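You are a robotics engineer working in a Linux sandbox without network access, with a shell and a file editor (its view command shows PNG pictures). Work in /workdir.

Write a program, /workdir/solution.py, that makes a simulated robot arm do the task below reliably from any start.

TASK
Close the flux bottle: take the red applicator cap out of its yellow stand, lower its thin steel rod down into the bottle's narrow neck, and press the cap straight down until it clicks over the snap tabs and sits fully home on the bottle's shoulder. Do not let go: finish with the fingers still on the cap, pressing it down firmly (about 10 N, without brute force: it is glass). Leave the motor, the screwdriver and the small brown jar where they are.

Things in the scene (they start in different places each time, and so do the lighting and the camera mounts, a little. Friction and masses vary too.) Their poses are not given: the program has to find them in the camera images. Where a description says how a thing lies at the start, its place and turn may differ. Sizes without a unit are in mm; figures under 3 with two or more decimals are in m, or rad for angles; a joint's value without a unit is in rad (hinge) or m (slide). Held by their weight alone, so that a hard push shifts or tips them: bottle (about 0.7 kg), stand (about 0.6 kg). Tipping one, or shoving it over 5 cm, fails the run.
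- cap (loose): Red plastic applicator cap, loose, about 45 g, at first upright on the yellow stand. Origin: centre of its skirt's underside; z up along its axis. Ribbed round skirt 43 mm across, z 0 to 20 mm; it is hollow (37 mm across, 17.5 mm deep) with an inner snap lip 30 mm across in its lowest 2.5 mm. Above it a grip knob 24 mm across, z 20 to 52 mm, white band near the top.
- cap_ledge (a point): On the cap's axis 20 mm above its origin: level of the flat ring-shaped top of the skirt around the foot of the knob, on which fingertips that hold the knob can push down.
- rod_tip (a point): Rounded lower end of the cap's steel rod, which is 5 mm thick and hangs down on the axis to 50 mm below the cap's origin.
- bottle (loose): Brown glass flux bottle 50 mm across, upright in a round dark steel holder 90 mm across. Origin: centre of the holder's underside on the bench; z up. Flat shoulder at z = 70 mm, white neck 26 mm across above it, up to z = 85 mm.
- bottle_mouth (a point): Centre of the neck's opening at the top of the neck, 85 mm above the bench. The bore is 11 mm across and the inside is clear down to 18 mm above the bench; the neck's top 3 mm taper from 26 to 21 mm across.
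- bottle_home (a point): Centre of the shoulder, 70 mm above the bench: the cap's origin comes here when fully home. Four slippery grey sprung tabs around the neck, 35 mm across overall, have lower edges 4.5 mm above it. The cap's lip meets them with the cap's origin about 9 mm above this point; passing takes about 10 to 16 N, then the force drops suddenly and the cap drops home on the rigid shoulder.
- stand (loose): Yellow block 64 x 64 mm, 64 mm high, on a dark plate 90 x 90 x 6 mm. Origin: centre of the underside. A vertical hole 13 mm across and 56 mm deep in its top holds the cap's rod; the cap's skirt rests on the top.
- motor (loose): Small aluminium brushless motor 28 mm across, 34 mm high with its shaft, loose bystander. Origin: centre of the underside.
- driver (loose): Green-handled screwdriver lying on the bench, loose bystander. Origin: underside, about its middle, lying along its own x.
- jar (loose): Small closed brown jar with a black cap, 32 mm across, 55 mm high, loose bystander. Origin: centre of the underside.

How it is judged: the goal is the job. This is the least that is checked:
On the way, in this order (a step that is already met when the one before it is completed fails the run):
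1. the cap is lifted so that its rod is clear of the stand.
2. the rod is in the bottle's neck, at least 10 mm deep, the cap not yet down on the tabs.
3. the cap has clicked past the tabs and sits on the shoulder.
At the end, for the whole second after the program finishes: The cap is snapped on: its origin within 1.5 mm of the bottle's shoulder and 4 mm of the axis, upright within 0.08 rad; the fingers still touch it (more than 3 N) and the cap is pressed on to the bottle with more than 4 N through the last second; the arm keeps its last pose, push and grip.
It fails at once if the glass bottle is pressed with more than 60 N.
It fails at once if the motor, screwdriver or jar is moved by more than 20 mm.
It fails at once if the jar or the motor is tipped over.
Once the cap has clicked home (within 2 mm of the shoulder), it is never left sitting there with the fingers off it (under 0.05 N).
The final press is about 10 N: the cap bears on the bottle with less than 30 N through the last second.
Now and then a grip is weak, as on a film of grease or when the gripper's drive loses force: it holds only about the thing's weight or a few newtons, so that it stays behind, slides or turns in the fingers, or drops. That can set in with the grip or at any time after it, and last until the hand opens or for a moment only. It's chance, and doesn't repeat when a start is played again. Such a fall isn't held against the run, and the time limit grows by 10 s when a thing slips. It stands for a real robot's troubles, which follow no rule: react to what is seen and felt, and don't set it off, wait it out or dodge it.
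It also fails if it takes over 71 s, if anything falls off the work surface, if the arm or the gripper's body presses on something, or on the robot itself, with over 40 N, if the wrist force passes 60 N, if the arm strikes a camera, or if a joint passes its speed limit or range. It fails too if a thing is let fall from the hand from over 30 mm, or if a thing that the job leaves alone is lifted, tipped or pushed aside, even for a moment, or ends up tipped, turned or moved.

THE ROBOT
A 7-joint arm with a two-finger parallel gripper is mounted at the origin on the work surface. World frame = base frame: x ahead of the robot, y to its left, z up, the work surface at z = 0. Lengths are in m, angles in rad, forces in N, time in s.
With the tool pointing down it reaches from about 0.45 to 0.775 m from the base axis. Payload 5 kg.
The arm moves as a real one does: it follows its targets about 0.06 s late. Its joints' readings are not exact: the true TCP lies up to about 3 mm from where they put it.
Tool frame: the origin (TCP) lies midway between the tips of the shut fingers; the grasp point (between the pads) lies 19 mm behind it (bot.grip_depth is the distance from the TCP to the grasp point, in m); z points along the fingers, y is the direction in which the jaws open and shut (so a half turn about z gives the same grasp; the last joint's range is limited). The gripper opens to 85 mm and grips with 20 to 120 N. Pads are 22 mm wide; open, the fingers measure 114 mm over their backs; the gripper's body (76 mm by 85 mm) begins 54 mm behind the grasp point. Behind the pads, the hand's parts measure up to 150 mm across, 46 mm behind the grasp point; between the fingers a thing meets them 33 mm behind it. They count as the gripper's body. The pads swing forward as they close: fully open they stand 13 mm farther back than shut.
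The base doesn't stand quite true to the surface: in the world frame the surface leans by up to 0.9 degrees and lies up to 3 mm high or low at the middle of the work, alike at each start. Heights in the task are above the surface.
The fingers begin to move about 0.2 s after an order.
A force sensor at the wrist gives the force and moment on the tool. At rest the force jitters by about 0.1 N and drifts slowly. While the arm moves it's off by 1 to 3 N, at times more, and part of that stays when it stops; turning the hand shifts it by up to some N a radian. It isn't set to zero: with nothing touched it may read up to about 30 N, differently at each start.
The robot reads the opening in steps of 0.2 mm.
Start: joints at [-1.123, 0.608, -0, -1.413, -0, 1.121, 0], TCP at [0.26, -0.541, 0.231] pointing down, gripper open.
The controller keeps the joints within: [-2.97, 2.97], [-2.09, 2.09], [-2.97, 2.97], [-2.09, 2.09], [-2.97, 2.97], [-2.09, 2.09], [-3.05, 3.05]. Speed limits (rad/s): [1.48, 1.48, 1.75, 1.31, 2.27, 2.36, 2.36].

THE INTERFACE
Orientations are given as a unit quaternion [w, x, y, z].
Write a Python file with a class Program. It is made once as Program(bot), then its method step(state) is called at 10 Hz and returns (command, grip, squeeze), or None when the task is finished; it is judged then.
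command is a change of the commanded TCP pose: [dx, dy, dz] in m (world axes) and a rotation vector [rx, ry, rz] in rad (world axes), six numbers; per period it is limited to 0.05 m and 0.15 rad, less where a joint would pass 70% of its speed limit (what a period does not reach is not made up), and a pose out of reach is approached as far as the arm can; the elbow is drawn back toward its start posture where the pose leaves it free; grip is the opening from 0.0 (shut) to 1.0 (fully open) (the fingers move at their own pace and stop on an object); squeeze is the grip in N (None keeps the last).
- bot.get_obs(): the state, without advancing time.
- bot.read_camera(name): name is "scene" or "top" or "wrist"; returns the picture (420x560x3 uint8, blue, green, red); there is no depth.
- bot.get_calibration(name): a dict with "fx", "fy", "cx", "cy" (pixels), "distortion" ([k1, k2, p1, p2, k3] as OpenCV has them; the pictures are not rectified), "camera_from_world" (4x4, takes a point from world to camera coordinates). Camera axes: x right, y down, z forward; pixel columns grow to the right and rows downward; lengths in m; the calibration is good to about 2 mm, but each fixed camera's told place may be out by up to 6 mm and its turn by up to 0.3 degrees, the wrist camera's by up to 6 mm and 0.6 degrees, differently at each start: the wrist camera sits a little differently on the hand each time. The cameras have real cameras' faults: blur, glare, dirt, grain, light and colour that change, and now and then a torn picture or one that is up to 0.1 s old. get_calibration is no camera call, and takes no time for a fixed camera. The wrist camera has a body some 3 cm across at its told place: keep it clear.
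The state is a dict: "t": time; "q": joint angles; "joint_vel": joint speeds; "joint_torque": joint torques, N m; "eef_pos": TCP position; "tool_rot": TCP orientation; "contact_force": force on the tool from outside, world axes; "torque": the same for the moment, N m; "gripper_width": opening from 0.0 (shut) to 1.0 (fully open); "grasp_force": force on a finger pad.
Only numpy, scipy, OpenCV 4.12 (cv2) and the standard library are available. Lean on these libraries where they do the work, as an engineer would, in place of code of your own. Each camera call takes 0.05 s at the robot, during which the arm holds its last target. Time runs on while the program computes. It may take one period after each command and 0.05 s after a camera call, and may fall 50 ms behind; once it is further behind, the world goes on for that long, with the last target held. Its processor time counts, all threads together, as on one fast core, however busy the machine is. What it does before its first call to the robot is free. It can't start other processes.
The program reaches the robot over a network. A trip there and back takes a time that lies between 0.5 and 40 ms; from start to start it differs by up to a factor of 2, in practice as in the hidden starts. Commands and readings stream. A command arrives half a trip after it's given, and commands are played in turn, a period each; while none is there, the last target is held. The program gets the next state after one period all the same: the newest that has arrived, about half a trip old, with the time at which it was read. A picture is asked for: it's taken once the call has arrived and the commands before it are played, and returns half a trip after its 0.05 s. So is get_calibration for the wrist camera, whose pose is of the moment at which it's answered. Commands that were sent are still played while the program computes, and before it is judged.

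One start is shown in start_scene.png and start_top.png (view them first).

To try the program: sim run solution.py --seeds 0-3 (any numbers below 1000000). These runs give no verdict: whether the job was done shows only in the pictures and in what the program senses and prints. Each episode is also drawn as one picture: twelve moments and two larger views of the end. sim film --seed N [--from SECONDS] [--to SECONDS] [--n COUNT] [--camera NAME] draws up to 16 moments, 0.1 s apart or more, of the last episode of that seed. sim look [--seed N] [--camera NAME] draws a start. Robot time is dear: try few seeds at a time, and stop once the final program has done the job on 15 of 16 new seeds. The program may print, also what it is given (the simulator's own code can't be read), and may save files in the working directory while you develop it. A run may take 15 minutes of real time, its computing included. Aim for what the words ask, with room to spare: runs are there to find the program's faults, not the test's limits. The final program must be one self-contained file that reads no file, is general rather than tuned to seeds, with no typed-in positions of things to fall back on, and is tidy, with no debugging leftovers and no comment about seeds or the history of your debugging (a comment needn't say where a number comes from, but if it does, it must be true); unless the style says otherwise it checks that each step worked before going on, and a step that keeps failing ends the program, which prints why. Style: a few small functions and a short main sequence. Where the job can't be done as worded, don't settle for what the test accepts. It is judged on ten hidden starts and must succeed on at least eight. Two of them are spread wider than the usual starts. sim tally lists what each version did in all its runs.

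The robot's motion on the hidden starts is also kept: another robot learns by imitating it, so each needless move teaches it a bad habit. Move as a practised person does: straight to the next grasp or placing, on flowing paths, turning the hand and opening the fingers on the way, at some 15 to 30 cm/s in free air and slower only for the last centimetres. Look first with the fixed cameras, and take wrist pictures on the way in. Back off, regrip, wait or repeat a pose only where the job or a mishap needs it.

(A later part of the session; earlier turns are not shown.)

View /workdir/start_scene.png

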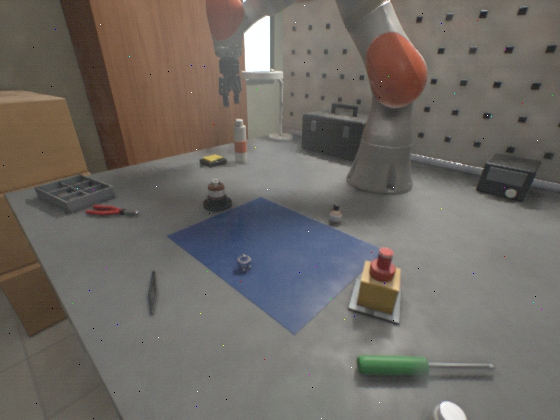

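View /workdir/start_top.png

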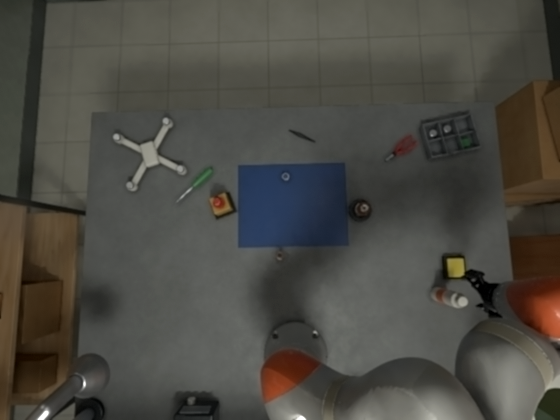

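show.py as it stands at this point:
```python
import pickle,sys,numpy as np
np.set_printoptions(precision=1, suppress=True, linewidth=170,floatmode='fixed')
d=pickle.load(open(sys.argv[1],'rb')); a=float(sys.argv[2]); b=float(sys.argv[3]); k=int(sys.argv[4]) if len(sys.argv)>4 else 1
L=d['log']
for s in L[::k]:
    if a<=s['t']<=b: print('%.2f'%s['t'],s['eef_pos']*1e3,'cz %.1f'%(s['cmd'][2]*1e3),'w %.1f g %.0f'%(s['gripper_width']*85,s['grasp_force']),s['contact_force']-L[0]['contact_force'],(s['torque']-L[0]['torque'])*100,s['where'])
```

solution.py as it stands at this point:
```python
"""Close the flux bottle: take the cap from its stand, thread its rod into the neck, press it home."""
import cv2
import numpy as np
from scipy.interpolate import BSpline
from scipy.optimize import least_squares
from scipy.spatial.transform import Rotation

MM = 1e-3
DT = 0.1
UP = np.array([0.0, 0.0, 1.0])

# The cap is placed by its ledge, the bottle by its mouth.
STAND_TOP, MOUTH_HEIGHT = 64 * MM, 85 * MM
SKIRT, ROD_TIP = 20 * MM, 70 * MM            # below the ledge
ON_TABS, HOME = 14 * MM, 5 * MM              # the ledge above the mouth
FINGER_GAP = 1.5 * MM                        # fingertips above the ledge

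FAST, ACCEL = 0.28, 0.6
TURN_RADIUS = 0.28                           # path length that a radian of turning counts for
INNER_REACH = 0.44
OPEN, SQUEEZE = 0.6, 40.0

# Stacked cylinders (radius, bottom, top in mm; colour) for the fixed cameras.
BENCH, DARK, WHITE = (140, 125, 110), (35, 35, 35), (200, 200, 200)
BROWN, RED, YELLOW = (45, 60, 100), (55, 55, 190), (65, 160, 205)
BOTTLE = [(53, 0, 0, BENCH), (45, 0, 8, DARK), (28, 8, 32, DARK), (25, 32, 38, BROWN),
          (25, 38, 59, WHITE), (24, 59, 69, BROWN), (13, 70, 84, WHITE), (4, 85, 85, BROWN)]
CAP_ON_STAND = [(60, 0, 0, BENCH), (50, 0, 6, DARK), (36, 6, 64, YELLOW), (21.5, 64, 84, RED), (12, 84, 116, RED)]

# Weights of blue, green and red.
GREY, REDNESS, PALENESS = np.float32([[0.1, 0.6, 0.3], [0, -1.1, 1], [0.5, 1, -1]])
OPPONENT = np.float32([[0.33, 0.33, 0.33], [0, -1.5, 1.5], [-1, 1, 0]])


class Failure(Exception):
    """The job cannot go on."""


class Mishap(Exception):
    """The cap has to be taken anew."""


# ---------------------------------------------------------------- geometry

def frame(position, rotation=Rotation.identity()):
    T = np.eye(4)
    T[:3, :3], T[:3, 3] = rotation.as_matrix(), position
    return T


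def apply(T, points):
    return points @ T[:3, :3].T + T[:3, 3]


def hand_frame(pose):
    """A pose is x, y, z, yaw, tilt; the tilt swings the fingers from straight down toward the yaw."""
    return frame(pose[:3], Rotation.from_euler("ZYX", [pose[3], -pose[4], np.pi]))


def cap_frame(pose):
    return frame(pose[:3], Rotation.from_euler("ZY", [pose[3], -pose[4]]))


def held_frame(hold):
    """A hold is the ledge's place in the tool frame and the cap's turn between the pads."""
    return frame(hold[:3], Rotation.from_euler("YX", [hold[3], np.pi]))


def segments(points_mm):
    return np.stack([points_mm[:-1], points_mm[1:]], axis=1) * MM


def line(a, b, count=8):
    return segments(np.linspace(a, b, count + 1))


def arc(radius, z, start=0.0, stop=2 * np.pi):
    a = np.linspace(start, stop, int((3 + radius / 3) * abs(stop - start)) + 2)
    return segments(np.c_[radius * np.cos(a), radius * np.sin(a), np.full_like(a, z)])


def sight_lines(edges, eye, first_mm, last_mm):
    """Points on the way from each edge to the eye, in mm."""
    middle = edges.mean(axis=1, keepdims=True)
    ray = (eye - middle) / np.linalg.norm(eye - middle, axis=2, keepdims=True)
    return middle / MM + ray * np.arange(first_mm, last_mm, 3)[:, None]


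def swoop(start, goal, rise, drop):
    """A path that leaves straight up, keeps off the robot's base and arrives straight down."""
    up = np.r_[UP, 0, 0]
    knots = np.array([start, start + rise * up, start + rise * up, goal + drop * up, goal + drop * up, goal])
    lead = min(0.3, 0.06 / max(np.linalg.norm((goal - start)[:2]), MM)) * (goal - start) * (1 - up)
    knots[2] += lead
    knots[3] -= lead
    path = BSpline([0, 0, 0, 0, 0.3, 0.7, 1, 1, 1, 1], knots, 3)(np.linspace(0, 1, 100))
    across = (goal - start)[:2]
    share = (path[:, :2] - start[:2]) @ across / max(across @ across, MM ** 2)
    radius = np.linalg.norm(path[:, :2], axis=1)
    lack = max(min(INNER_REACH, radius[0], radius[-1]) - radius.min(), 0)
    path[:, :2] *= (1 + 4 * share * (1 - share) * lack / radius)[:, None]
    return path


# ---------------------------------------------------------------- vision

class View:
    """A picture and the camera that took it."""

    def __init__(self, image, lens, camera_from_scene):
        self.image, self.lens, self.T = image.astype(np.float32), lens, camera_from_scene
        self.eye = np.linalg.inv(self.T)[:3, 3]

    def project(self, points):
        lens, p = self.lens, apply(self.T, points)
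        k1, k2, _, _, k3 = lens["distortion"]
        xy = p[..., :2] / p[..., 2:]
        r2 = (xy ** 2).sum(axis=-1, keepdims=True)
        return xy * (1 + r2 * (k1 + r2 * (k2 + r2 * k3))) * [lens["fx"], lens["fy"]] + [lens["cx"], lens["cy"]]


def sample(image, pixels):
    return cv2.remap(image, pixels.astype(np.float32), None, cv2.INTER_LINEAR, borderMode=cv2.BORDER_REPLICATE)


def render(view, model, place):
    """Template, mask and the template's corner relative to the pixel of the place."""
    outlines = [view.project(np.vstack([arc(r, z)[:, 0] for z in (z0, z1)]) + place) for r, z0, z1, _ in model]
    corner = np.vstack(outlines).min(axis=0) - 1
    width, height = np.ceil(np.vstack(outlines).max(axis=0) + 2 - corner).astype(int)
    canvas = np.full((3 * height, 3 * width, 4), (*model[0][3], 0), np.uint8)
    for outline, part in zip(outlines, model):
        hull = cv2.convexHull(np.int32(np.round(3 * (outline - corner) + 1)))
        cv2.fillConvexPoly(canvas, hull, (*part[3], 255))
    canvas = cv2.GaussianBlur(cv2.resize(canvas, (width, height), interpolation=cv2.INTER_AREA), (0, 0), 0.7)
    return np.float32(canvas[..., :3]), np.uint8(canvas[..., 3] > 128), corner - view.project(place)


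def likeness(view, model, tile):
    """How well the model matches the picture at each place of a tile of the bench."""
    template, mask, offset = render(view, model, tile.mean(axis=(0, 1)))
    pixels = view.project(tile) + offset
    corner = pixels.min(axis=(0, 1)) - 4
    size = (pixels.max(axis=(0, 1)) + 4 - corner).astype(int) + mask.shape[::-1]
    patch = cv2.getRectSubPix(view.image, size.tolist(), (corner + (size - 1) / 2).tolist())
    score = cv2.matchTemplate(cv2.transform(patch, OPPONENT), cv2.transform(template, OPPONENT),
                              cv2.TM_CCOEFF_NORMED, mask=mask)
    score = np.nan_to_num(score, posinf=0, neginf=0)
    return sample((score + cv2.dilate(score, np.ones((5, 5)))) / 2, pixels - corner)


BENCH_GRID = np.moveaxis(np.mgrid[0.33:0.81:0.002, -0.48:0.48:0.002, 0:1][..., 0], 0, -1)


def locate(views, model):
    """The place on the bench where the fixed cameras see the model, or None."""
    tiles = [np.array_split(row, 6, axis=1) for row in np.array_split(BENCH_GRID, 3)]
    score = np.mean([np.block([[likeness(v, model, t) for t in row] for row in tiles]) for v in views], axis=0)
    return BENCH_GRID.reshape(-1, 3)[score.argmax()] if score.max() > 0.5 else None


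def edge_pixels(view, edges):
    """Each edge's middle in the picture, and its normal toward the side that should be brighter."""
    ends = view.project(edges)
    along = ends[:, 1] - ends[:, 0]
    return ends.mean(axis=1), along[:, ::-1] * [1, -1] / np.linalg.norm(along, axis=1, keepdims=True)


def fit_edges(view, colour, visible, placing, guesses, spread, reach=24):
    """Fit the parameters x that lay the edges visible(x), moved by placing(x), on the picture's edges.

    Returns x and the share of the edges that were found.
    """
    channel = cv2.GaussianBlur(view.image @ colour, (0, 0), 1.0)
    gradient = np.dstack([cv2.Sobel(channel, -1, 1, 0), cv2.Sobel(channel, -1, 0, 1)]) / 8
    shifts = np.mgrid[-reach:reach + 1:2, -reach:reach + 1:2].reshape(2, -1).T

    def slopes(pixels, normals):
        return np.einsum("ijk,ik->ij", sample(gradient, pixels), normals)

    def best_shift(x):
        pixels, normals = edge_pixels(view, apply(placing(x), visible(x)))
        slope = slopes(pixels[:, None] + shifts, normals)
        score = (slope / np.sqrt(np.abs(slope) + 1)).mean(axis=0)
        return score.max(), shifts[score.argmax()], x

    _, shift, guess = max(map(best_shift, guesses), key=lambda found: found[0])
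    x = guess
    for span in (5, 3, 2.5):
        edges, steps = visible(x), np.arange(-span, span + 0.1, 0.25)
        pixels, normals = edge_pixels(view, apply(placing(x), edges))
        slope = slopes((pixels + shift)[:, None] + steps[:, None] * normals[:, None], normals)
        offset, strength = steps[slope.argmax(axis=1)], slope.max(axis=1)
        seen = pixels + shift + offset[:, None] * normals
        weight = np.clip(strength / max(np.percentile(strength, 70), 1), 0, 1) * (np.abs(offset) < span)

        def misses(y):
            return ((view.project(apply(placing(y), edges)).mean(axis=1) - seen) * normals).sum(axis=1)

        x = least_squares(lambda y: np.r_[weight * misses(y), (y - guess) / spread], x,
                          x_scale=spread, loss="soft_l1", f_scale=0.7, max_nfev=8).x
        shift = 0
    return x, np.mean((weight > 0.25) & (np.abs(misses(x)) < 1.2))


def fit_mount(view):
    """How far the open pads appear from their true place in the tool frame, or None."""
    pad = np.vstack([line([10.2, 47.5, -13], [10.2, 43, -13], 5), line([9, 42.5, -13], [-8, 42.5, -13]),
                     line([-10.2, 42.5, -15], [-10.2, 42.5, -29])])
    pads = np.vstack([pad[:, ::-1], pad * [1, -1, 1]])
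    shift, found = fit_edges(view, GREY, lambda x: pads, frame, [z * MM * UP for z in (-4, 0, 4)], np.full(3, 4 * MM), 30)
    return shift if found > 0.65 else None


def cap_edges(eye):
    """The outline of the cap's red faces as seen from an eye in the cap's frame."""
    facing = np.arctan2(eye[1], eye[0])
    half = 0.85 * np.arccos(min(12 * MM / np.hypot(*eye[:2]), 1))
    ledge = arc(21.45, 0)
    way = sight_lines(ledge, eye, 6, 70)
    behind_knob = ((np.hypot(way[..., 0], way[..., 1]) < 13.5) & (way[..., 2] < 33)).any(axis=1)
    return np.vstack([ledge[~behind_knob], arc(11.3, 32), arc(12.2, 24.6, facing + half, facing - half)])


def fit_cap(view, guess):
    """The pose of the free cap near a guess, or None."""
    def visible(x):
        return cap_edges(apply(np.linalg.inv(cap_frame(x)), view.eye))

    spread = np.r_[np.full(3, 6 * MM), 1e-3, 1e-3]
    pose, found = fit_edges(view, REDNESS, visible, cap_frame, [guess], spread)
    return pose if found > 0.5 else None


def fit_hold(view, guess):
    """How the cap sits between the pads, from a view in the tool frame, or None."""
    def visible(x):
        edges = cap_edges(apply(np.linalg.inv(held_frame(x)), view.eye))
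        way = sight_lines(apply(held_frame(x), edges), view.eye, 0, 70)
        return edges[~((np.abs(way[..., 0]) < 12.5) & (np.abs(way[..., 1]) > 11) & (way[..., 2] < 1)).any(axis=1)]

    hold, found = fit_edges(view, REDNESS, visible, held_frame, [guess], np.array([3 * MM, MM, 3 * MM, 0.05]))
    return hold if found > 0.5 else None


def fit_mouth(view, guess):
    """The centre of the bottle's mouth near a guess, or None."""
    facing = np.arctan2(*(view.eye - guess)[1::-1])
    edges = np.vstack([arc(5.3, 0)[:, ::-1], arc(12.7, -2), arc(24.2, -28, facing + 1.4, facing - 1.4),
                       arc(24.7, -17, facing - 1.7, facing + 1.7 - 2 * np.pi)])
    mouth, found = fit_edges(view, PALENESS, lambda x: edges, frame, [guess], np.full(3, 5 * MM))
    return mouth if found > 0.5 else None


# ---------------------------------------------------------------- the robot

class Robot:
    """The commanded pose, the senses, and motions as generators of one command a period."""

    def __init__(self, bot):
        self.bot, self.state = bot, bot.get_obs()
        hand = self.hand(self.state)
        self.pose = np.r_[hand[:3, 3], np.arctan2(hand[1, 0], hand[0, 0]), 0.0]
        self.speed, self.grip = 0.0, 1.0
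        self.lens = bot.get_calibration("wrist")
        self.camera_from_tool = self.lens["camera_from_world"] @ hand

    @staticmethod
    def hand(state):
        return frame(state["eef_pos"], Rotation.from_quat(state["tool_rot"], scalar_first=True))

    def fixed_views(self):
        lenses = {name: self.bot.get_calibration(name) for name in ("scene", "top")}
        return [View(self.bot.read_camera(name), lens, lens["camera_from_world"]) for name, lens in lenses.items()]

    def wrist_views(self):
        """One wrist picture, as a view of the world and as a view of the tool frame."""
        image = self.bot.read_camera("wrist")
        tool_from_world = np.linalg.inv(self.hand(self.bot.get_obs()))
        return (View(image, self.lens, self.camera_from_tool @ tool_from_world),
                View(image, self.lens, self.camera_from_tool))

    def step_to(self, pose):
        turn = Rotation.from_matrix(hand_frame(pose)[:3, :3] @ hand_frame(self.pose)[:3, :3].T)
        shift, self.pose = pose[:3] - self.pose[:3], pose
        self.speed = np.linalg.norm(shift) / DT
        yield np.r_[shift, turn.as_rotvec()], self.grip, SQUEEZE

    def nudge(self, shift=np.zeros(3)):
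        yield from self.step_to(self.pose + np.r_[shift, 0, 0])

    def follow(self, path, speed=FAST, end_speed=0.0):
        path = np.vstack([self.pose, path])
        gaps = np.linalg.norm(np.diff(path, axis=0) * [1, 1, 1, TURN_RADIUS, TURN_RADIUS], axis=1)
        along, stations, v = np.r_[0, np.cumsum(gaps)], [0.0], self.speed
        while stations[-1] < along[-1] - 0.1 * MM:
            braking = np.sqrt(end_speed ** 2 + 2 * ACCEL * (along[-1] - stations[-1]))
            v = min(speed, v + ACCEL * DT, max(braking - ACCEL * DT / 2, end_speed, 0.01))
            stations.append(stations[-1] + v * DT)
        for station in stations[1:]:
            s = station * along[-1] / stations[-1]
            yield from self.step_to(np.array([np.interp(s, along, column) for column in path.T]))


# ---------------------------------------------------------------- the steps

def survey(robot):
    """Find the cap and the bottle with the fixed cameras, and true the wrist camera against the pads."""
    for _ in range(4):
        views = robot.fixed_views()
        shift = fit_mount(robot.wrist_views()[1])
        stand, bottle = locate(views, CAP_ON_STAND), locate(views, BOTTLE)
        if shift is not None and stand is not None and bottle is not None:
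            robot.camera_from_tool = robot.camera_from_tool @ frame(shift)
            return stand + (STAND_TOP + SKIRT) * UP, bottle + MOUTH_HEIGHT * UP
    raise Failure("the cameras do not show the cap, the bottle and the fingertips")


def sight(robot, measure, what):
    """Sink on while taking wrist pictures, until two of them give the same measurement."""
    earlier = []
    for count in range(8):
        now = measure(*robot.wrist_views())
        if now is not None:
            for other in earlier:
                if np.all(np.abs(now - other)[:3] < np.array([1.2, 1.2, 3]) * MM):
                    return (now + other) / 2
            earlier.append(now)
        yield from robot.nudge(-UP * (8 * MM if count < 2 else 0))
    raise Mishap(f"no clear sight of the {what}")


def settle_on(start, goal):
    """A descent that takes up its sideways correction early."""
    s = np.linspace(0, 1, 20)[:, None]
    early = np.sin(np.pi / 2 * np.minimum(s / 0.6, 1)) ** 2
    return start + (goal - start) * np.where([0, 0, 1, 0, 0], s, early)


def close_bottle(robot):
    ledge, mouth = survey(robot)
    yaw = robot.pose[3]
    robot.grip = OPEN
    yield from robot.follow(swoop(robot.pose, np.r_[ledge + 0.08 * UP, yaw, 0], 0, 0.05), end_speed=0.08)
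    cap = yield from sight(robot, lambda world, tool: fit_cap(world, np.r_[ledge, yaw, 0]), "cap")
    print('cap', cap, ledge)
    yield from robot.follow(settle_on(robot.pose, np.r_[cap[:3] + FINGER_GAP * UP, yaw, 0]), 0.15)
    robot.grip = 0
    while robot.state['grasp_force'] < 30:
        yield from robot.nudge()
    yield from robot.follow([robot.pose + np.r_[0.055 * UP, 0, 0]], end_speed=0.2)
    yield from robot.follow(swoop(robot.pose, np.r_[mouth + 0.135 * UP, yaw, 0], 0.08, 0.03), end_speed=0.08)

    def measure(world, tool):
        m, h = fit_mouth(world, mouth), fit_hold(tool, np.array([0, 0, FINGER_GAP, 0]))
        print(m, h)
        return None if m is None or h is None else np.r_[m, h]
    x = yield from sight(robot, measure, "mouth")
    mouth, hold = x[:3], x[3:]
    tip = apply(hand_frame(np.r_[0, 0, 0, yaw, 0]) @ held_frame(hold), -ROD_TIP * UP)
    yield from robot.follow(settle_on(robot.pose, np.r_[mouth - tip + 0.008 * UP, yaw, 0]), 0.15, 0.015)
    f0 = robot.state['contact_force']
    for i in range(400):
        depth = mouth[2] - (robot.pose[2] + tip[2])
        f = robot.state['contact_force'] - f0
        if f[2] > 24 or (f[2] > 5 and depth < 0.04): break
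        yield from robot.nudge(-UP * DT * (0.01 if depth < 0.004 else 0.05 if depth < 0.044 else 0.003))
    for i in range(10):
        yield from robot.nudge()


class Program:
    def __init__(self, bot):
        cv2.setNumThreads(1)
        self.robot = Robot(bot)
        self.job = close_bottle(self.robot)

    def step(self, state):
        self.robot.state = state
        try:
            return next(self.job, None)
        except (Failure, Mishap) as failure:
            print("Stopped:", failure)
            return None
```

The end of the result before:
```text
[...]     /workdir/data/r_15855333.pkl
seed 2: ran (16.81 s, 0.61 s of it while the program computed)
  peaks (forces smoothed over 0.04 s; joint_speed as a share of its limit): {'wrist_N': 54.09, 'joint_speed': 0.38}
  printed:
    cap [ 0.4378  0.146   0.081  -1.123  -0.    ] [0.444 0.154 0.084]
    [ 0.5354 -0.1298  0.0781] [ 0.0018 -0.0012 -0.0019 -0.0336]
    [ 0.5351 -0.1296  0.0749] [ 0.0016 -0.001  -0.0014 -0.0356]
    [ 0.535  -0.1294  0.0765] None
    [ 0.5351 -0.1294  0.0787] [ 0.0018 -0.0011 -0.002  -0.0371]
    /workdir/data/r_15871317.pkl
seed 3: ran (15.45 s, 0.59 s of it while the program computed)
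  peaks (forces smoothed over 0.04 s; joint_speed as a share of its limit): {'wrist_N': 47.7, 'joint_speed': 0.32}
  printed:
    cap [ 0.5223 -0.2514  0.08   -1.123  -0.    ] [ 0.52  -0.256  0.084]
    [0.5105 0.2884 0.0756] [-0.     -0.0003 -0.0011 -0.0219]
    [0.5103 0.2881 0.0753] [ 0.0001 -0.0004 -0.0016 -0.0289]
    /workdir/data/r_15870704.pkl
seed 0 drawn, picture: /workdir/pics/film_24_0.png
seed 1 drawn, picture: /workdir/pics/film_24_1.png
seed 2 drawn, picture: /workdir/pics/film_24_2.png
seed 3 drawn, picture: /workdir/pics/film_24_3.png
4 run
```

```bash
cd /workdir; python3 show.py data/r_15870704.pkl 1.8 20 | cut -c1-130; python3 - <<'E'
import pickle,glob
for f in sorted(glob.glob('data/r_*')):
    d=pickle.load(open(f,'rb'))
    for n,i,r,_ in d['fits']:
        if n in('fit_cap','fit_mouth'):
            p=d['pics'][i]; print(n,p['st0']['t'],p['st']['t'],p['st0']['eef_pos'][2].round(4),p['st']['eef_pos'][2].round(4),r[:3].round(4))
E
```

```text
1.88 [ 422.1 -363.4  220.0] cz 217.6 w 51.1 g 0 [ 0.6 -1.3 -1.4] [-0.2 -1.0 -0.7] follow
1.98 [ 441.0 -342.7  218.4] cz 216.2 w 51.1 g 0 [ 0.3 -1.5  0.2] [-0.3  0.1 -0.8] follow
2.08 [ 459.8 -322.1  217.0] cz 214.6 w 51.1 g 0 [-1.1 -0.0  0.1] [-0.0 -1.0  0.5] follow
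2.17 [ 478.7 -301.5  215.5] cz 208.1 w 51.1 g 0 [-0.6  0.0 -1.2] [-0.1  0.1 -1.0] follow
2.27 [ 497.4 -281.2  211.7] cz 191.5 w 51.1 g 0 [ 1.2 -0.1 -0.0] [-0.8 -0.1 -0.9] follow
2.38 [ 512.3 -264.9  200.8] cz 175.0 w 51.1 g 0 [0.6 0.5 1.4] [ 4.3 -4.1 -0.6] follow
2.48 [ 518.6 -257.4  183.9] cz 164.0 w 51.1 g 0 [ 0.6  0.0 -0.3] [ 5.6 -4.1 -1.5] follow
2.58 [ 519.8 -256.0  169.8] cz 156.0 w 51.1 g 0 [-0.2 -0.3 -0.9] [ 4.0 -1.5  0.3] sight/nudge
2.74 [ 520.1 -256.0  160.3] cz 142.2 w 51.1 g 0 [ 0.4 -0.3  0.6] [ 0.3 -0.1 -0.2] follow
2.91 [ 520.5 -255.7  149.9] cz 127.5 w 51.1 g 0 [-0.4 -0.6 -0.0] [-0.3 -1.7 -2.1] follow
3.01 [ 521.1 -254.1  135.6] cz 112.8 w 51.1 g 0 [-0.5 -0.8 -0.3] [-1.4  0.2 -1.1] follow
3.11 [ 522.0 -252.2  120.8] cz 97.9 w 51.1 g 0 [-1.0  0.3 -0.8] [-0.0 -0.3 -1.0] follow
3.21 [ 522.3 -251.4  106.0] cz 87.2 w 51.1 g 0 [-0.2 -0.9  0.0] [ 0.2 -1.8  0.5] follow
3.31 [ 522.2 -251.4   92.9] cz 82.5 w 51.1 g 0 [-0.1 -1.0 -0.2] [0.3 0.7 0.8] follow
3.41 [ 522.1 -251.3   84.9] cz 81.5 w 51.1 g 0 [-0.3 -0.6 -0.7] [ 0.6  0.6 -1.1] follow
3.51 [ 522.1 -251.4   81.9] cz 81.5 w 51.1 g 0 [ 0.1 -0.4 -0.3] [ 0.6  0.5 -0.6] nudge
3.61 [ 522.2 -251.4   81.4] cz 81.5 w 51.1 g 0 [-0.2 -0.4 -0.3] [-0.5 -1.2 -0.3] nudge
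3.71 [ 522.2 -251.4   81.5] cz 81.5 w 51.1 g 0 [-0.2 -0.3 -0.2] [ 0.8  0.5 -1.0] nudge
3.81 [ 522.2 -251.4   81.5] cz 81.5 w 39.2 g 10 [-5.6 -0.4 17.5] [-3.3 64.1  0.4] nudge
3.91 [ 523.4 -251.9   82.8] cz 87.2 w 24.4 g 31 [ 0.8  3.8 53.3] [ -5.1 100.2   1.8] follow
4.01 [ 522.6 -251.6   84.5] cz 98.6 w 22.8 g 53 [-0.1 -0.5 -1.8] [ 3.0  2.4 -0.3] follow
4.11 [ 522.1 -251.4   92.2] cz 115.6 w 22.8 g 53 [ 0.2 -0.6 -1.0] [ 0.5 -0.4 -0.2] follow
4.21 [ 522.1 -251.4  106.1] cz 136.5 w 22.8 g 53 [ 1.3 -0.0 -1.3] [-0.2  0.3 -0.5] follow
4.31 [ 522.2 -251.4  125.0] cz 163.0 w 22.8 g 53 [ 0.5 -0.9 -1.2] [ 0.6 -0.8 -0.6] follow
4.41 [ 522.2 -250.9  148.5] cz 189.8 w 22.8 g 53 [ 0.6 -0.2 -1.6] [-1.6 -1.3 -0.8] follow
4.51 [ 522.2 -247.4  175.3] cz 209.8 w 22.8 g 53 [ 0.1 -0.4 -1.6] [-4.0 -1.8  0.0] follow
4.61 [ 521.9 -235.8  199.1] cz 217.3 w 22.8 g 53 [ 0.3 -1.1 -0.2] [-5.4  0.1 -1.3] follow
4.71 [ 521.6 -213.7  213.6] cz 219.9 w 22.8 g 53 [ 1.0 -0.6  0.4] [-3.7 -1.4  0.2] follow
4.81 [ 520.8 -186.4  218.8] cz 221.7 w 22.8 g 53 [-0.1  0.1 -1.5] [ 0.6 -0.5 -1.1] follow
4.91 [ 520.0 -158.7  220.8] cz 223.5 w 22.8 g 53 [-0.2  0.9 -1.7] [ 0.8 -0.3 -0.3] follow
5.01 [ 519.2 -131.1  222.6] cz 225.5 w 22.8 g 53 [ 0.9 -0.6 -0.7] [-1.3 -1.8 -0.6] follow
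5.11 [ 518.5 -103.6  224.4] cz 227.5 w 22.8 g 53 [ 0.6 -1.9 -1.1] [ 0.6 -1.7  0.2] follow
5.21 [517.8 -76.0 226.4] cz 229.5 w 22.8 g 53 [-0.5 -1.4 -1.1] [ 0.7 -1.1 -1.1] follow
5.31 [517.0 -48.4 228.4] cz 231.5 w 22.8 g 53 [ 1.1 -1.1 -1.4] [-0.6 -1.4 -1.2] follow
5.41 [516.3 -20.8 230.4] cz 233.6 w 22.8 g 53 [ 0.2 -0.6 -0.2] [-0.4  0.1  0.0] follow
5.51 [515.6   6.7 232.5] cz 235.6 w 22.8 g 53 [ 0.0 -0.6 -2.0] [ 0.6 -1.6 -1.8] follow
5.61 [514.8  34.3 234.5] cz 237.6 w 22.8 g 53 [ 0.7 -0.9 -0.5] [ 0.0 -0.0 -1.4] follow
5.71 [514.1  61.9 236.5] cz 239.7 w 22.8 g 53 [-0.5  0.7  1.1] [-0.2 -2.1 -0.2] follow
5.81 [513.4  89.4 238.6] cz 241.6 w 22.8 g 53 [-0.0 -0.4 -0.7] [ 1.2 -1.4 -0.2] follow
5.91 [512.6 117.0 240.6] cz 243.6 w 22.8 g 53 [-1.8 -0.2 -1.1] [ 1.2 -0.9 -0.8] follow
6.01 [511.9 144.6 242.5] cz 245.4 w 22.8 g 53 [-1.1 -0.7 -1.6] [ 2.2 -0.5 -0.3] follow
6.11 [511.2 172.2 244.4] cz 247.0 w 22.8 g 53 [ 0.5 -0.9  0.3] [-0.5 -1.7 -0.4] follow
6.21 [510.5 199.8 246.1] cz 247.7 w 22.8 g 53 [-0.5 -1.5  0.0] [ 0.3 -0.6 -0.6] follow
6.31 [509.7 227.4 247.4] cz 245.5 w 22.8 g 53 [-0.9  0.6 -1.0] [-0.2 -1.4 -0.4] follow
6.41 [509.0 253.1 246.8] cz 237.8 w 22.8 g 53 [ 1.2  0.9 -0.9] [ 2.4 -0.9 -1.2] follow
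6.51 [508.4 272.6 242.1] cz 227.9 w 22.8 g 53 [-0.5 -0.2  0.3] [ 3.9 -0.1 -0.9] follow
6.61 [508.0 283.1 233.3] cz 220.0 w 22.8 g 53 [0.4 0.8 0.4] [7.2 1.1 1.5] follow
6.71 [507.9 285.8 224.2] cz 212.0 w 22.8 g 53 [-0.3  0.5 -1.2] [ 3.3 -0.3  0.2] sight/nudge
6.88 [508.1 286.1 216.4] cz 198.3 w 22.8 g 53 [-0.2 -0.4 -0.2] [ 1.6  0.1 -0.7] follow
7.04 [508.6 286.2 205.9] cz 183.8 w 22.8 g 53 [ 0.1 -1.4  0.3] [2.6 0.6 0.1] follow
7.14 [509.7 286.4 191.8] cz 169.1 w 22.8 g 53 [ 0.7 -0.1 -1.7] [ 0.4 -0.2  0.0] follow
7.24 [510.7 286.5 177.0] cz 158.4 w 22.8 g 53 [ 0.8 -0.4 -1.2] [ 0.9 -0.8  0.1] follow
7.34 [510.7 286.5 164.1] cz 153.5 w 22.8 g 53 [-0.2 -1.0 -0.8] [ 0.1  0.9 -1.5] follow
7.44 [510.7 286.4 156.0] cz 152.1 w 22.8 g 53 [-0.5 -0.5 -1.5] [0.6 1.1 0.5] follow
7.54 [510.7 286.4 152.7] cz 151.1 w 22.8 g 53 [ 0.2 -0.5 -1.0] [ 2.0  1.2 -2.0] nudge
7.64 [510.8 286.5 151.5] cz 150.1 w 22.8 g 53 [-0.1 -0.6 -0.8] [ 2.5 -1.5 -0.4] nudge
7.74 [510.8 286.5 150.6] cz 149.1 w 22.8 g 53 [ 0.0 -0.6 -0.7] [ 0.4 -0.6 -2.0] nudge
7.84 [510.8 286.5 149.6] cz 148.1 w 22.8 g 53 [-0.1 -0.6 -0.7] [ 1.8  0.5 -1.0] nudge
7.94 [510.8 286.5 148.6] cz 147.1 w 22.8 g 53 [-0.2 -0.4 -0.5] [1.0 0.4 0.8] nudge
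8.04 [510.8 286.5 147.6] cz 146.1 w 22.8 g 53 [-0.1 -0.3 -0.5] [ 0.3 -0.7  0.1] nudge
8.14 [510.8 286.5 146.6] cz 145.1 w 22.8 g 53 [-0.3 -0.5 -0.5] [ 1.1  0.7 -0.9] nudge
8.24 [510.8 286.5 145.6] cz 144.1 w 22.8 g 53 [-0.2 -0.5 -1.0] [2.1 1.4 0.3] nudge
8.34 [510.8 286.5 144.6] cz 143.1 w 22.8 g 53 [-0.1 -0.8 -0.6] [ 0.1  0.5 -0.8] nudge
8.44 [510.8 286.5 143.6] cz 142.1 w 22.8 g 53 [ 0.0 -0.4 -0.7] [-0.5  0.2 -0.3] nudge
8.54 [510.8 286.5 142.6] cz 141.1 w 22.8 g 53 [-0.2 -0.6 -0.9] [ 0.8 -0.3 -0.4] nudge
8.64 [510.8 286.5 141.6] cz 140.1 w 22.8 g 53 [-0.3 -0.1 -0.9] [1.1 0.5 0.1] nudge
8.74 [510.8 286.5 140.6] cz 135.1 w 22.8 g 53 [-0.2  0.1 -0.9] [ 0.8  0.5 -1.7] nudge
8.84 [510.9 286.5 137.9] cz 130.1 w 22.8 g 53 [-0.5  0.0 -0.5] [ 1.6  0.5 -0.2] nudge
8.94 [510.8 286.5 132.8] cz 125.1 w 22.8 g 53 [ 0.4 -0.4 -0.8] [ 1.5  1.0 -1.6] nudge
9.04 [510.8 286.5 127.8] cz 120.1 w 22.8 g 53 [ 0.0  0.3 -0.9] [ 1.3  1.3 -0.3] nudge
9.14 [510.8 286.5 122.8] cz 115.1 w 22.8 g 53 [ 0.1 -0.7 -0.6] [ 1.4  1.1 -0.6] nudge
9.24 [510.8 286.5 117.8] cz 110.1 w 22.8 g 53 [-0.4 -0.4 -0.5] [ 1.1  0.3 -0.5] nudge
9.34 [510.8 286.5 112.7] cz 105.1 w 22.8 g 53 [-0.7 -0.5 -0.6] [0.6 1.0 0.8] nudge
9.44 [510.8 286.5 107.8] cz 100.1 w 22.8 g 53 [-0.5 -0.3 -0.6] [2.0 0.3 0.1] nudge
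9.54 [510.8 286.5 102.8] cz 99.8 w 22.8 g 53 [ 0.1 -0.6 -0.2] [-0.3  0.5 -0.1] nudge
9.64 [510.8 286.3  99.8] cz 99.5 w 22.8 g 54 [ 0.2 -2.2  1.6] [-53.4 -11.1  -1.9] nudge
9.74 [510.8 286.3  99.6] cz 99.2 w 22.8 g 54 [ 0.1 -2.9  2.5] [-60.4  -3.9  -2.3] nudge
9.84 [510.9 286.3  99.4] cz 98.9 w 22.8 g 54 [ 0.2 -3.0  2.8] [-65.4  -8.1  -0.3] nudge
9.94 [510.9 286.3  99.1] cz 98.6 w 22.8 g 54 [ 0.3 -3.0  3.2] [-65.0  -8.0  -0.7] nudge
10.04 [510.9 286.3  98.8] cz 98.3 w 22.8 g 54 [ 0.2 -2.5  3.0] [-60.5  -7.8  -1.6] nudge
10.14 [510.9 286.3  98.5] cz 98.0 w 22.8 g 54 [-0.0 -2.7  3.1] [-62.5  -7.9  -1.1] nudge
10.24 [510.9 286.3  98.2] cz 97.7 w 22.8 g 54 [ 0.5 -3.1  3.2] [-62.4  -7.1   0.1] nudge
10.34 [510.9 286.3  97.9] cz 97.4 w 22.8 g 54 [-0.0 -3.1  3.8] [-64.7  -6.3   0.5] nudge
10.44 [510.9 286.3  97.6] cz 97.1 w 22.8 g 54 [-0.4 -3.0  4.6] [-62.1  -2.4  -0.5] nudge
10.54 [510.9 286.4  97.4] cz 96.8 w 22.8 g 55 [-0.3 -2.5  6.3] [-57.2   1.0  -0.6] nudge
10.64 [511.0 286.4  97.1] cz 96.5 w 22.8 g 55 [-0.7 -2.5  6.9] [-52.1   5.2  -0.8] nudge
10.74 [511.0 286.4  96.9] cz 96.2 w 22.8 g 55 [-0.1 -2.3  7.3] [-49.3   2.7   0.3] nudge
10.84 [511.0 286.4  96.6] cz 95.9 w 22.8 g 55 [-0.3 -2.3  8.0] [-49.0   4.9  -0.4] nudge
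10.94 [511.0 286.4  96.3] cz 95.6 w 22.8 g 55 [-0.2 -2.5  8.8] [-49.8   3.5  -1.3] nudge
11.04 [511.0 286.5  96.0] cz 95.3 w 22.8 g 55 [-0.4 -2.4  9.3] [-49.6   4.9  -1.2] nudge
11.14 [511.1 286.5  95.7] cz 95.0 w 22.8 g 56 [-0.1 -2.5  9.2] [-51.1   4.4  -1.5] nudge
11.24 [511.0 286.5  95.4] cz 94.7 w 22.8 g 56 [-0.5 -2.5 10.4] [-51.8   5.9  -1.2] nudge
11.34 [511.1 286.5  95.2] cz 94.4 w 22.8 g 56 [-0.4 -2.6 10.6] [-53.0   8.2  -0.6] nudge
11.44 [511.1 286.5  94.9] cz 94.1 w 22.8 g 56 [-0.6 -2.5 11.1] [-53.8   8.6   0.1] nudge
11.54 [511.1 286.5  94.6] cz 93.8 w 22.8 g 54 [ 0.4 -2.3  1.7] [-48.8 -11.1  -0.9] nudge
11.64 [510.9 286.4  94.0] cz 93.5 w 22.8 g 54 [ 0.1 -2.1  1.8] [-43.0  -9.1   0.3] nudge
11.74 [510.9 286.4  93.7] cz 93.2 w 22.8 g 54 [ 0.0 -1.9  2.1] [-41.7  -7.6  -0.3] nudge
11.84 [510.9 286.4  93.4] cz 92.9 w 22.8 g 54 [-0.0 -2.0  1.4] [-39.9  -5.7  -0.7] nudge
11.94 [510.9 286.4  93.1] cz 92.6 w 22.8 g 54 [-0.0 -1.9  1.8] [-41.5  -6.7  -0.9] nudge
12.04 [510.9 286.4  92.7] cz 92.3 w 22.7 g 52 [ -0.3   0.5 -10.3] [10.6  4.9 -1.3] nudge
12.14 [510.6 286.4  92.2] cz 92.0 w 22.7 g 53 [-0.5 -0.8 -6.5] [-5.7 10.7  0.0] nudge
12.24 [510.6 286.4  91.9] cz 91.7 w 22.7 g 53 [-0.2 -0.6 -6.4] [-2.1  0.3  0.2] nudge
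12.34 [510.6 286.4  91.6] cz 91.4 w 22.7 g 53 [-0.2 -0.8 -6.3] [-3.0 -0.1  0.3] nudge
12.44 [510.6 286.4  91.3] cz 91.1 w 22.7 g 54 [-0.4 -0.9 -3.7] [-7.8  6.7 -1.5] nudge
12.54 [510.7 286.4  91.1] cz 90.8 w 22.7 g 54 [-0.7 -0.8 -1.5] [-13.4  15.0   0.1] nudge
12.64 [510.7 286.4  90.9] cz 90.5 w 22.7 g 54 [-0.4 -1.3 -0.7] [-17.7  15.0   0.3] nudge
12.74 [510.7 286.4  90.6] cz 90.2 w 22.7 g 55 [-0.9 -1.1 -0.6] [-17.9  14.5  -1.0] nudge
12.84 [510.8 286.4  90.4] cz 89.9 w 22.7 g 56 [-1.9 -1.4  6.1] [-35.4  48.7  -1.6] nudge
12.94 [510.8 286.5  90.3] cz 89.6 w 22.7 g 59 [-3.2 -2.4 14.0] [-62.6  96.4  -1.1] nudge
13.04 [510.8 286.5  90.2] cz 89.3 w 22.7 g 61 [-4.7 -3.1 21.9] [-86.5 137.9   0.1] nudge
13.14 [510.9 286.5  90.1] cz 89.3 w 22.8 g 63 [-6.8 -4.3 30.2] [-108.2  180.7    0.2] nudge
13.24 [510.9 286.5  90.1] cz 89.3 w 22.8 g 64 [-7.0 -4.4 31.8] [-116.3  194.6   -0.1] nudge
13.34 [510.9 286.5  90.1] cz 89.3 w 22.8 g 64 [-6.9 -4.5 31.6] [-116.6  194.3   -0.5] nudge
13.44 [510.9 286.5  90.1] cz 89.3 w 22.8 g 64 [-6.7 -4.4 31.5] [-116.3  193.2   -0.3] nudge
13.54 [510.9 286.5  90.1] cz 89.3 w 22.8 g 64 [-6.9 -4.4 31.4] [-115.1  192.0    0.3] nudge
13.64 [510.9 286.5  90.1] cz 89.3 w 22.8 g 64 [-6.7 -4.3 31.6] [-116.3  192.3   -0.6] nudge
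13.74 [510.9 286.5  90.1] cz 89.3 w 22.8 g 64 [-6.8 -4.5 31.5] [-116.1  192.3    0.2] nudge
13.84 [510.9 286.5  90.1] cz 89.3 w 22.8 g 64 [-6.8 -4.4 31.4] [-116.0  192.0   -1.1] nudge
13.94 [511.0 286.5  90.1] cz 89.3 w 22.8 g 64 [-6.9 -4.5 31.4] [-117.7  193.1   -0.2] nudge
14.04 [511.0 286.5  90.1] cz 89.3 w 22.8 g 64 [-6.8 -4.6 31.4] [-116.5  192.2   -0.1] nudge
14.14 [511.0 286.5  90.1] cz 89.3 w 22.8 g 64 [-6.8 -4.6 31.4] [-117.7  192.8    0.1] 
fit_cap 3.2083 3.2667 0.1681 0.1643 [ 0.6361 -0.1312  0.0776]
fit_cap 3.3667 3.425 0.1604 0.1565 [ 0.636  -0.1314  0.0781]
fit_mouth 6.825 6.8833 0.2242 0.2204 [0.527  0.2496 0.0756]
fit_mouth 6.9833 7.05 0.2164 0.2123 [0.5271 0.2492 0.0764]
fit_cap 2.575 2.6417 0.1698 0.1642 [ 0.5222 -0.2513  0.079 ]
fit_cap 2.7417 2.8083 0.1603 0.1563 [ 0.5223 -0.2515  0.081 ]
fit_mouth 6.7083 6.775 0.2242 0.2201 [0.5105 0.2884 0.0756]
fit_mouth 6.875 6.9417 0.2164 0.2123 [0.5103 0.2881 0.0753]
fit_cap 3.85 3.9167 0.1689 0.1645 [0.4378 0.146  0.0811]
fit_cap 4.0167 4.0833 0.161 0.1566 [0.4377 0.1459 0.081 ]
fit_mouth 7.0833 7.15 0.2248 0.2203 [ 0.5354 -0.1298  0.0781]
fit_mouth 7.25 7.3167 0.217 0.2125 [ 0.5351 -0.1296  0.0749]
fit_mouth 7.4167 7.475 0.209 0.2049 [ 0.535  -0.1294  0.0765]
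fit_mouth 7.625 7.6917 0.2039 0.204 [ 0.5351 -0.1294  0.0787]
```

```bash
cd /workdir; python3 - <<'E'
s=open('solution.py').read()
s=s.replace('''arc(5.3, 0)[:, ::-1], arc(12.7, -2), arc(24.2, -28, facing + 1.4, facing - 1.4),
                       arc(24.7, -17,''','''arc(5.4, 0)[:, ::-1], arc(13, -2), arc(24.8, -28, facing + 1.4, facing - 1.4),
                       arc(25.3, -17,''')
s=s.replace('''FINGER_GAP = 1.5 * MM                        # fingertips above the ledge
''','''SQUARE_HOLD = np.array([0, 0, -1.3 * MM, 0])  # fingertips on the ledge
''')
s=s.replace("FAST, ACCEL = 0.28, 0.6","FAST, CREEP, ACCEL = 0.28, 0.008, 0.6")
s=s.replace("OPEN, SQUEEZE = 0.6, 40.0","OPEN, ASTRIDE, SQUEEZE = 0.6, 0.34, 40.0\nTOUCH, PRESS, PROOF = 3.0, 10.0, 21.0\nSTIFFNESS = 30 / MM")
s=s[:s.index('# ---------------------------------------------------------------- the robot')]+'''# ---------------------------------------------------------------- the robot

class Robot:
    """The commanded pose, the senses, and motions as generators of one command a period."""

    def __init__(self, bot):
        self.bot, self.state = bot, bot.get_obs()
        hand = self.hand(self.state)
        self.pose = np.r_[hand[:3, 3], np.arctan2(hand[1, 0], hand[0, 0]), 0.0]
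        self.speed, self.grip, self.holding = 0.0, 1.0, False
        self.history, self.tare = deque([self.state], maxlen=4), np.zeros(3)
        self.lens = bot.get_calibration("wrist")
        self.camera_from_tool = self.lens["camera_from_world"] @ hand

    @staticmethod
    def hand(state):
        return frame(state["eef_pos"], Rotation.from_quat(state["tool_rot"], scalar_first=True))

    def sense(self, state):
        self.state = state
        self.history.append(state)

    def zero_force(self):
        self.tare = np.mean([state["contact_force"] for state in self.history], axis=0)

    def force(self):
        return self.state["contact_force"] - self.tare

    def grips_firmly(self):
        return self.state["grasp_force"] > SQUEEZE / 2

    def fixed_views(self):
        lenses = {name: self.bot.get_calibration(name) for name in ("scene", "top")}
        return [View(self.bot.read_camera(name), lens, lens["camera_from_world"]) for name, lens in lenses.items()]

    def wrist_views(self):
        """One wrist picture, as a view of the world and as a view of the tool frame."""
        before, image, after = self.bot.get_obs(), self.bot.read_camera("wrist"), self.bot.get_obs()
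        hand, since = self.hand(after), CAMERA_TIME / max(after["t"] - before["t"], CAMERA_TIME)
        hand[:3, 3] += since * (before["eef_pos"] - after["eef_pos"])
        return (View(image, self.lens, self.camera_from_tool @ np.linalg.inv(hand)),
                View(image, self.lens, self.camera_from_tool))

    def step_to(self, pose):
        if self.holding and self.state["gripper_width"] < 0.2:
            raise Mishap("the cap slipped out of the fingers")
        turn = Rotation.from_matrix(hand_frame(pose)[:3, :3] @ hand_frame(self.pose)[:3, :3].T)
        shift, self.pose = pose[:3] - self.pose[:3], pose
        self.speed = np.linalg.norm(shift) / DT
        yield np.r_[shift, turn.as_rotvec()], self.grip, SQUEEZE

    def nudge(self, shift=np.zeros(3)):
        yield from self.step_to(self.pose + np.r_[shift, 0, 0])

    def comply(self, down):
        """Go down by so much, giving way to sideways force."""
        side = self.force() * [1, 1, 0]
        give = side * max(1 - 0.8 / max(np.linalg.norm(side), 0.8), 0) * 0.04 * MM
        yield from self.nudge(np.clip(give, -0.3 * MM, 0.3 * MM) - down * UP)

    def bear(self, force):
        """One step toward pressing down with the force."""
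        yield from self.comply(min(0.45 * (force - self.force()[2]) / STIFFNESS, 0.3 * MM))

    def follow(self, path, speed=FAST, end_speed=0.0):
        path = np.vstack([self.pose, path])
        gaps = np.linalg.norm(np.diff(path, axis=0) * [1, 1, 1, TURN_RADIUS, TURN_RADIUS], axis=1)
        along, stations, v = np.r_[0, np.cumsum(gaps)], [0.0], self.speed
        while stations[-1] < along[-1] - 0.1 * MM:
            braking = np.sqrt(end_speed ** 2 + 2 * ACCEL * (along[-1] - stations[-1]))
            v = min(speed, v + ACCEL * DT, max(braking - ACCEL * DT, end_speed, 0.015))
            stations.append(stations[-1] + v * DT)
        for station in stations[1:]:
            s = station * along[-1] / stations[-1]
            yield from self.step_to(np.array([np.interp(s, along, column) for column in path.T]))

    def creep(self, distance):
        """Go down slowly; stop and return True on touching something."""
        for _ in range(round(distance / (CREEP * DT))):
            if self.force()[2] > TOUCH:
                yield from self.nudge(UP * (self.state["eef_pos"][2] - self.pose[2]))
                return True
            yield from self.comply(CREEP * DT)
        return False


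# ---------------------------------------------------------------- the steps

def survey(robot):
    """Find the cap and the bottle with the fixed cameras, and true the wrist camera against the pads."""
    for _ in range(4):
        views = robot.fixed_views()
        shift = fit_mount(robot.wrist_views()[1])
        stand, bottle = locate(views, CAP_ON_STAND), locate(views, BOTTLE)
        if shift is not None and stand is not None and bottle is not None:
            robot.camera_from_tool = robot.camera_from_tool @ frame(shift)
            return stand + (STAND_TOP + SKIRT) * UP, bottle + MOUTH_HEIGHT * UP
    raise Failure("the cameras do not show the cap, the bottle and the fingertips")


def sight(robot, measure, what):
    """Sink on while taking wrist pictures, until two of them give the same measurement."""
    earlier = []
    for count in range(8):
        now = measure(*robot.wrist_views())
        if now is not None:
            for other in earlier:
                if np.all(np.abs(now - other)[:3] < np.array([1.2, 1.2, 2.5]) * MM):
                    return (now + other) / 2
            earlier.append(now)
        yield from robot.nudge(-UP * (8 * MM if count < 2 else 0))
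    raise Mishap(f"no clear sight of the {what}")


def settle_on(start, goal):
    """A descent that takes up its sideways correction early."""
    s = np.linspace(0, 1, 20)[:, None]
    early = np.sin(np.pi / 2 * np.minimum(s / 0.6, 1)) ** 2
    return start + (goal - start) * np.where([0, 0, 1, 0, 0], s, early)


def raised(pose, height):
    return pose + np.r_[height * UP, 0, 0]


def grasp_upright(robot, ledge):
    yaw = robot.pose[3]
    robot.grip = OPEN
    yield from robot.follow(swoop(robot.pose, np.r_[ledge + 0.08 * UP, yaw, 0], 0, 0.05), end_speed=0.08)
    cap = yield from sight(robot, lambda world, tool: fit_cap(world, np.r_[ledge, yaw, 0]), "cap")
    path = settle_on(robot.pose, np.r_[cap[:3] + 1 * MM * UP, yaw, 0])
    yield from robot.follow(path[:12], 0.15, 0.12)
    robot.grip = ASTRIDE
    yield from robot.follow(path[12:], 0.15, CREEP)
    robot.zero_force()
    yield from robot.creep(7 * MM)
    robot.grip = 0
    for i in range(8):
        yield from robot.bear(2)
        if robot.grips_firmly(): break
    robot.holding = True


def press(robot):
    peak, click, pulled = 0, None, False
    for _ in range(150):
        f, z = robot.force()[2], robot.state["eef_pos"][2]
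        if f > peak:
            peak, peak_z = f, z
        if click is None and peak > 6 and f < peak - 5:
            click = peak_z
        pulled |= click is not None and f < -TOUCH
        if f > (PRESS if pulled else PROOF) - 2:
            break
        if click is None and f < 16 or click is not None and robot.pose[2] > click - 3 * MM:
            yield from robot.comply(CREEP * DT)
        else:
            yield from robot.bear(PRESS if pulled else PROOF)
    for _ in range(40):
        yield from robot.bear(PRESS)
        if all(abs(s["contact_force"][2] - robot.tare[2] - PRESS) < 1 for s in robot.history):
            return


def close_bottle(robot):
    ledge, mouth = survey(robot)
    yaw = robot.pose[3]
    yield from grasp_upright(robot, ledge)
    yield from robot.follow([raised(robot.pose, 0.055)], end_speed=0.2)
    yield from robot.follow(swoop(robot.pose, np.r_[mouth + 0.135 * UP, yaw, 0], 0.08, 0.03), end_speed=0.08)

    def measure(world, tool):
        m, h = fit_mouth(world, mouth), fit_hold(tool, SQUARE_HOLD)
        return None if m is None or h is None else np.r_[m, h]
    x = yield from sight(robot, measure, "mouth")
    mouth, hold = x[:3], x[3:]
    tip = apply(hand_frame(np.r_[0, 0, 0, yaw, 0]) @ held_frame(hold), -ROD_TIP * UP)
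    yield from robot.follow(settle_on(robot.pose, np.r_[mouth - tip + 0.004 * UP, yaw, 0]), 0.15, CREEP)
    robot.zero_force()
    if (yield from robot.creep(9 * MM)):
        raise Mishap("rim")
    yield from robot.follow([raised(robot.pose, -0.044)], 0.08, CREEP)
    yield from press(robot)
    print('mouth',mouth*1e3,'hold',hold*1e3,'end',robot.state['eef_pos']*1e3, 'dz',(robot.state['eef_pos'][2]-hold[2]-HOME-mouth[2])*1e3,'dxy',(robot.state['eef_pos']-mouth+tip)[:2]*1e3,robot.force())


class Program:
    def __init__(self, bot):
        cv2.setNumThreads(1)
        self.robot = Robot(bot)
        self.job = close_bottle(self.robot)

    def step(self, state):
        self.robot.sense(state)
        try:
            return next(self.job, None)
        except (Failure, Mishap) as failure:
            print("Stopped:", failure)
            return None
'''
s=s.replace("import cv2\n","from collections import deque\n\nimport cv2\n").replace("DT = 0.1\n","DT, CAMERA_TIME = 0.1, 0.05\n")
open('solution.py','w').write(s)
E
cat solution.py harness.txt > dev.py; sim run dev.py --seeds 0-5
```

```text
seed 0: ran (14.63 s, 0.47 s of it while the program computed)
  peaks (forces smoothed over 0.04 s; joint_speed as a share of its limit): {'wrist_N': 27.0, 'joint_speed': 0.43}
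  printed:
    mouth [ 543.9507 -260.562    75.6181] hold [  0.8232  -0.4209  -2.2936 -45.294 ] end [ 544.3865 -262.9495   89.1566] dz 10.832100457120116 dxy [-0.2007 -0.0903] [-1.1435  0.1368  9.4317]
    /workdir/data/r_16105439.pkl
seed 1: ran (13.25 s, 0.53 s of it while the program computed)
  peaks (forces smoothed over 0.04 s; joint_speed as a share of its limit): {'wrist_N': 32.86, 'joint_speed': 0.33}
  printed:
    mouth [526.2589 250.5191  72.7688] hold [  1.1861  -0.4423  -2.4383 -44.9561] end [526.6989 248.51    90.2424] dz 14.911877168732504 dxy [-0.0099 -0.051 ] [ 0.8606  0.0985 10.1352]
    /workdir/data/r_16103163.pkl
seed 2: ran (13.47 s, 0.49 s of it while the program computed)
  peaks (forces smoothed over 0.04 s; joint_speed as a share of its limit): {'wrist_N': 37.96, 'joint_speed': 0.38}
  printed:
    mouth [ 533.8049 -128.446    73.9792] hold [  1.7286  -1.1068  -2.7664 -31.9927] end [ 532.9324 -129.3227   89.7   ] dz 13.487224366900335 dxy [-0.0958  0.0626] [ 0.3433  0.1435 10.1303]
    /workdir/data/r_16100876.pkl
seed 3: ran (13.07 s, 0.45 s of it while the program computed)
  peaks (forces smoothed over 0.04 s; joint_speed as a share of its limit): {'wrist_N': 31.64, 'joint_speed': 0.33}
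  printed:
    mouth [509.481  289.371   72.2454] hold [  0.2457  -0.4804   1.384  -32.4235] end [509.9235 287.2453  93.6663] dz 15.036922982886308 dxy [-0.0006 -0.0935] [ 0.4413  0.1583 10.1961]
    /workdir/data/r_16103134.pkl
seed 4: ran (14.82 s, 0.68 s of it while the program computed)
  peaks (forces smoothed over 0.04 s; joint_speed as a share of its limit): {'wrist_N': 31.19, 'joint_speed': 0.58}
  printed:
    mouth [ 678.8814 -166.3591   72.1542] hold [  1.8026  -0.1039  -1.3068 -14.2238] end [ 678.4787 -165.7426   87.2968] dz 11.449418657518182 dxy [ 0.0404 -0.0659] [-0.7374  0.4364  9.3497]
    /workdir/data/r_16161736.pkl
seed 5: ran (12.05 s, 0.42 s of it while the program computed)
  peaks (forces smoothed over 0.04 s; joint_speed as a share of its limit): {'wrist_N': 35.92, 'joint_speed': 0.52}
  printed:
    mouth [450.0841 107.3367  72.5203] hold [  1.0555  -0.5392  -2.1147 -26.8958] end [449.8154 106.3492  91.422 ] dz 16.016460267199438 dxy [-0.1407 -0.0086] [-0.5428 -0.0471  9.736 ]
    /workdir/data/r_16155910.pkl
seed 0 drawn, picture: /workdir/pics/film_30_0.png
seed 1 drawn, picture: /workdir/pics/film_30_1.png
seed 2 drawn, picture: /workdir/pics/film_30_2.png
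seed 3 drawn, picture: /workdir/pics/film_30_3.png
seed 4 drawn, picture: /workdir/pics/film_30_4.png
seed 5 drawn, picture: /workdir/pics/film_30_5.png
6 run
```

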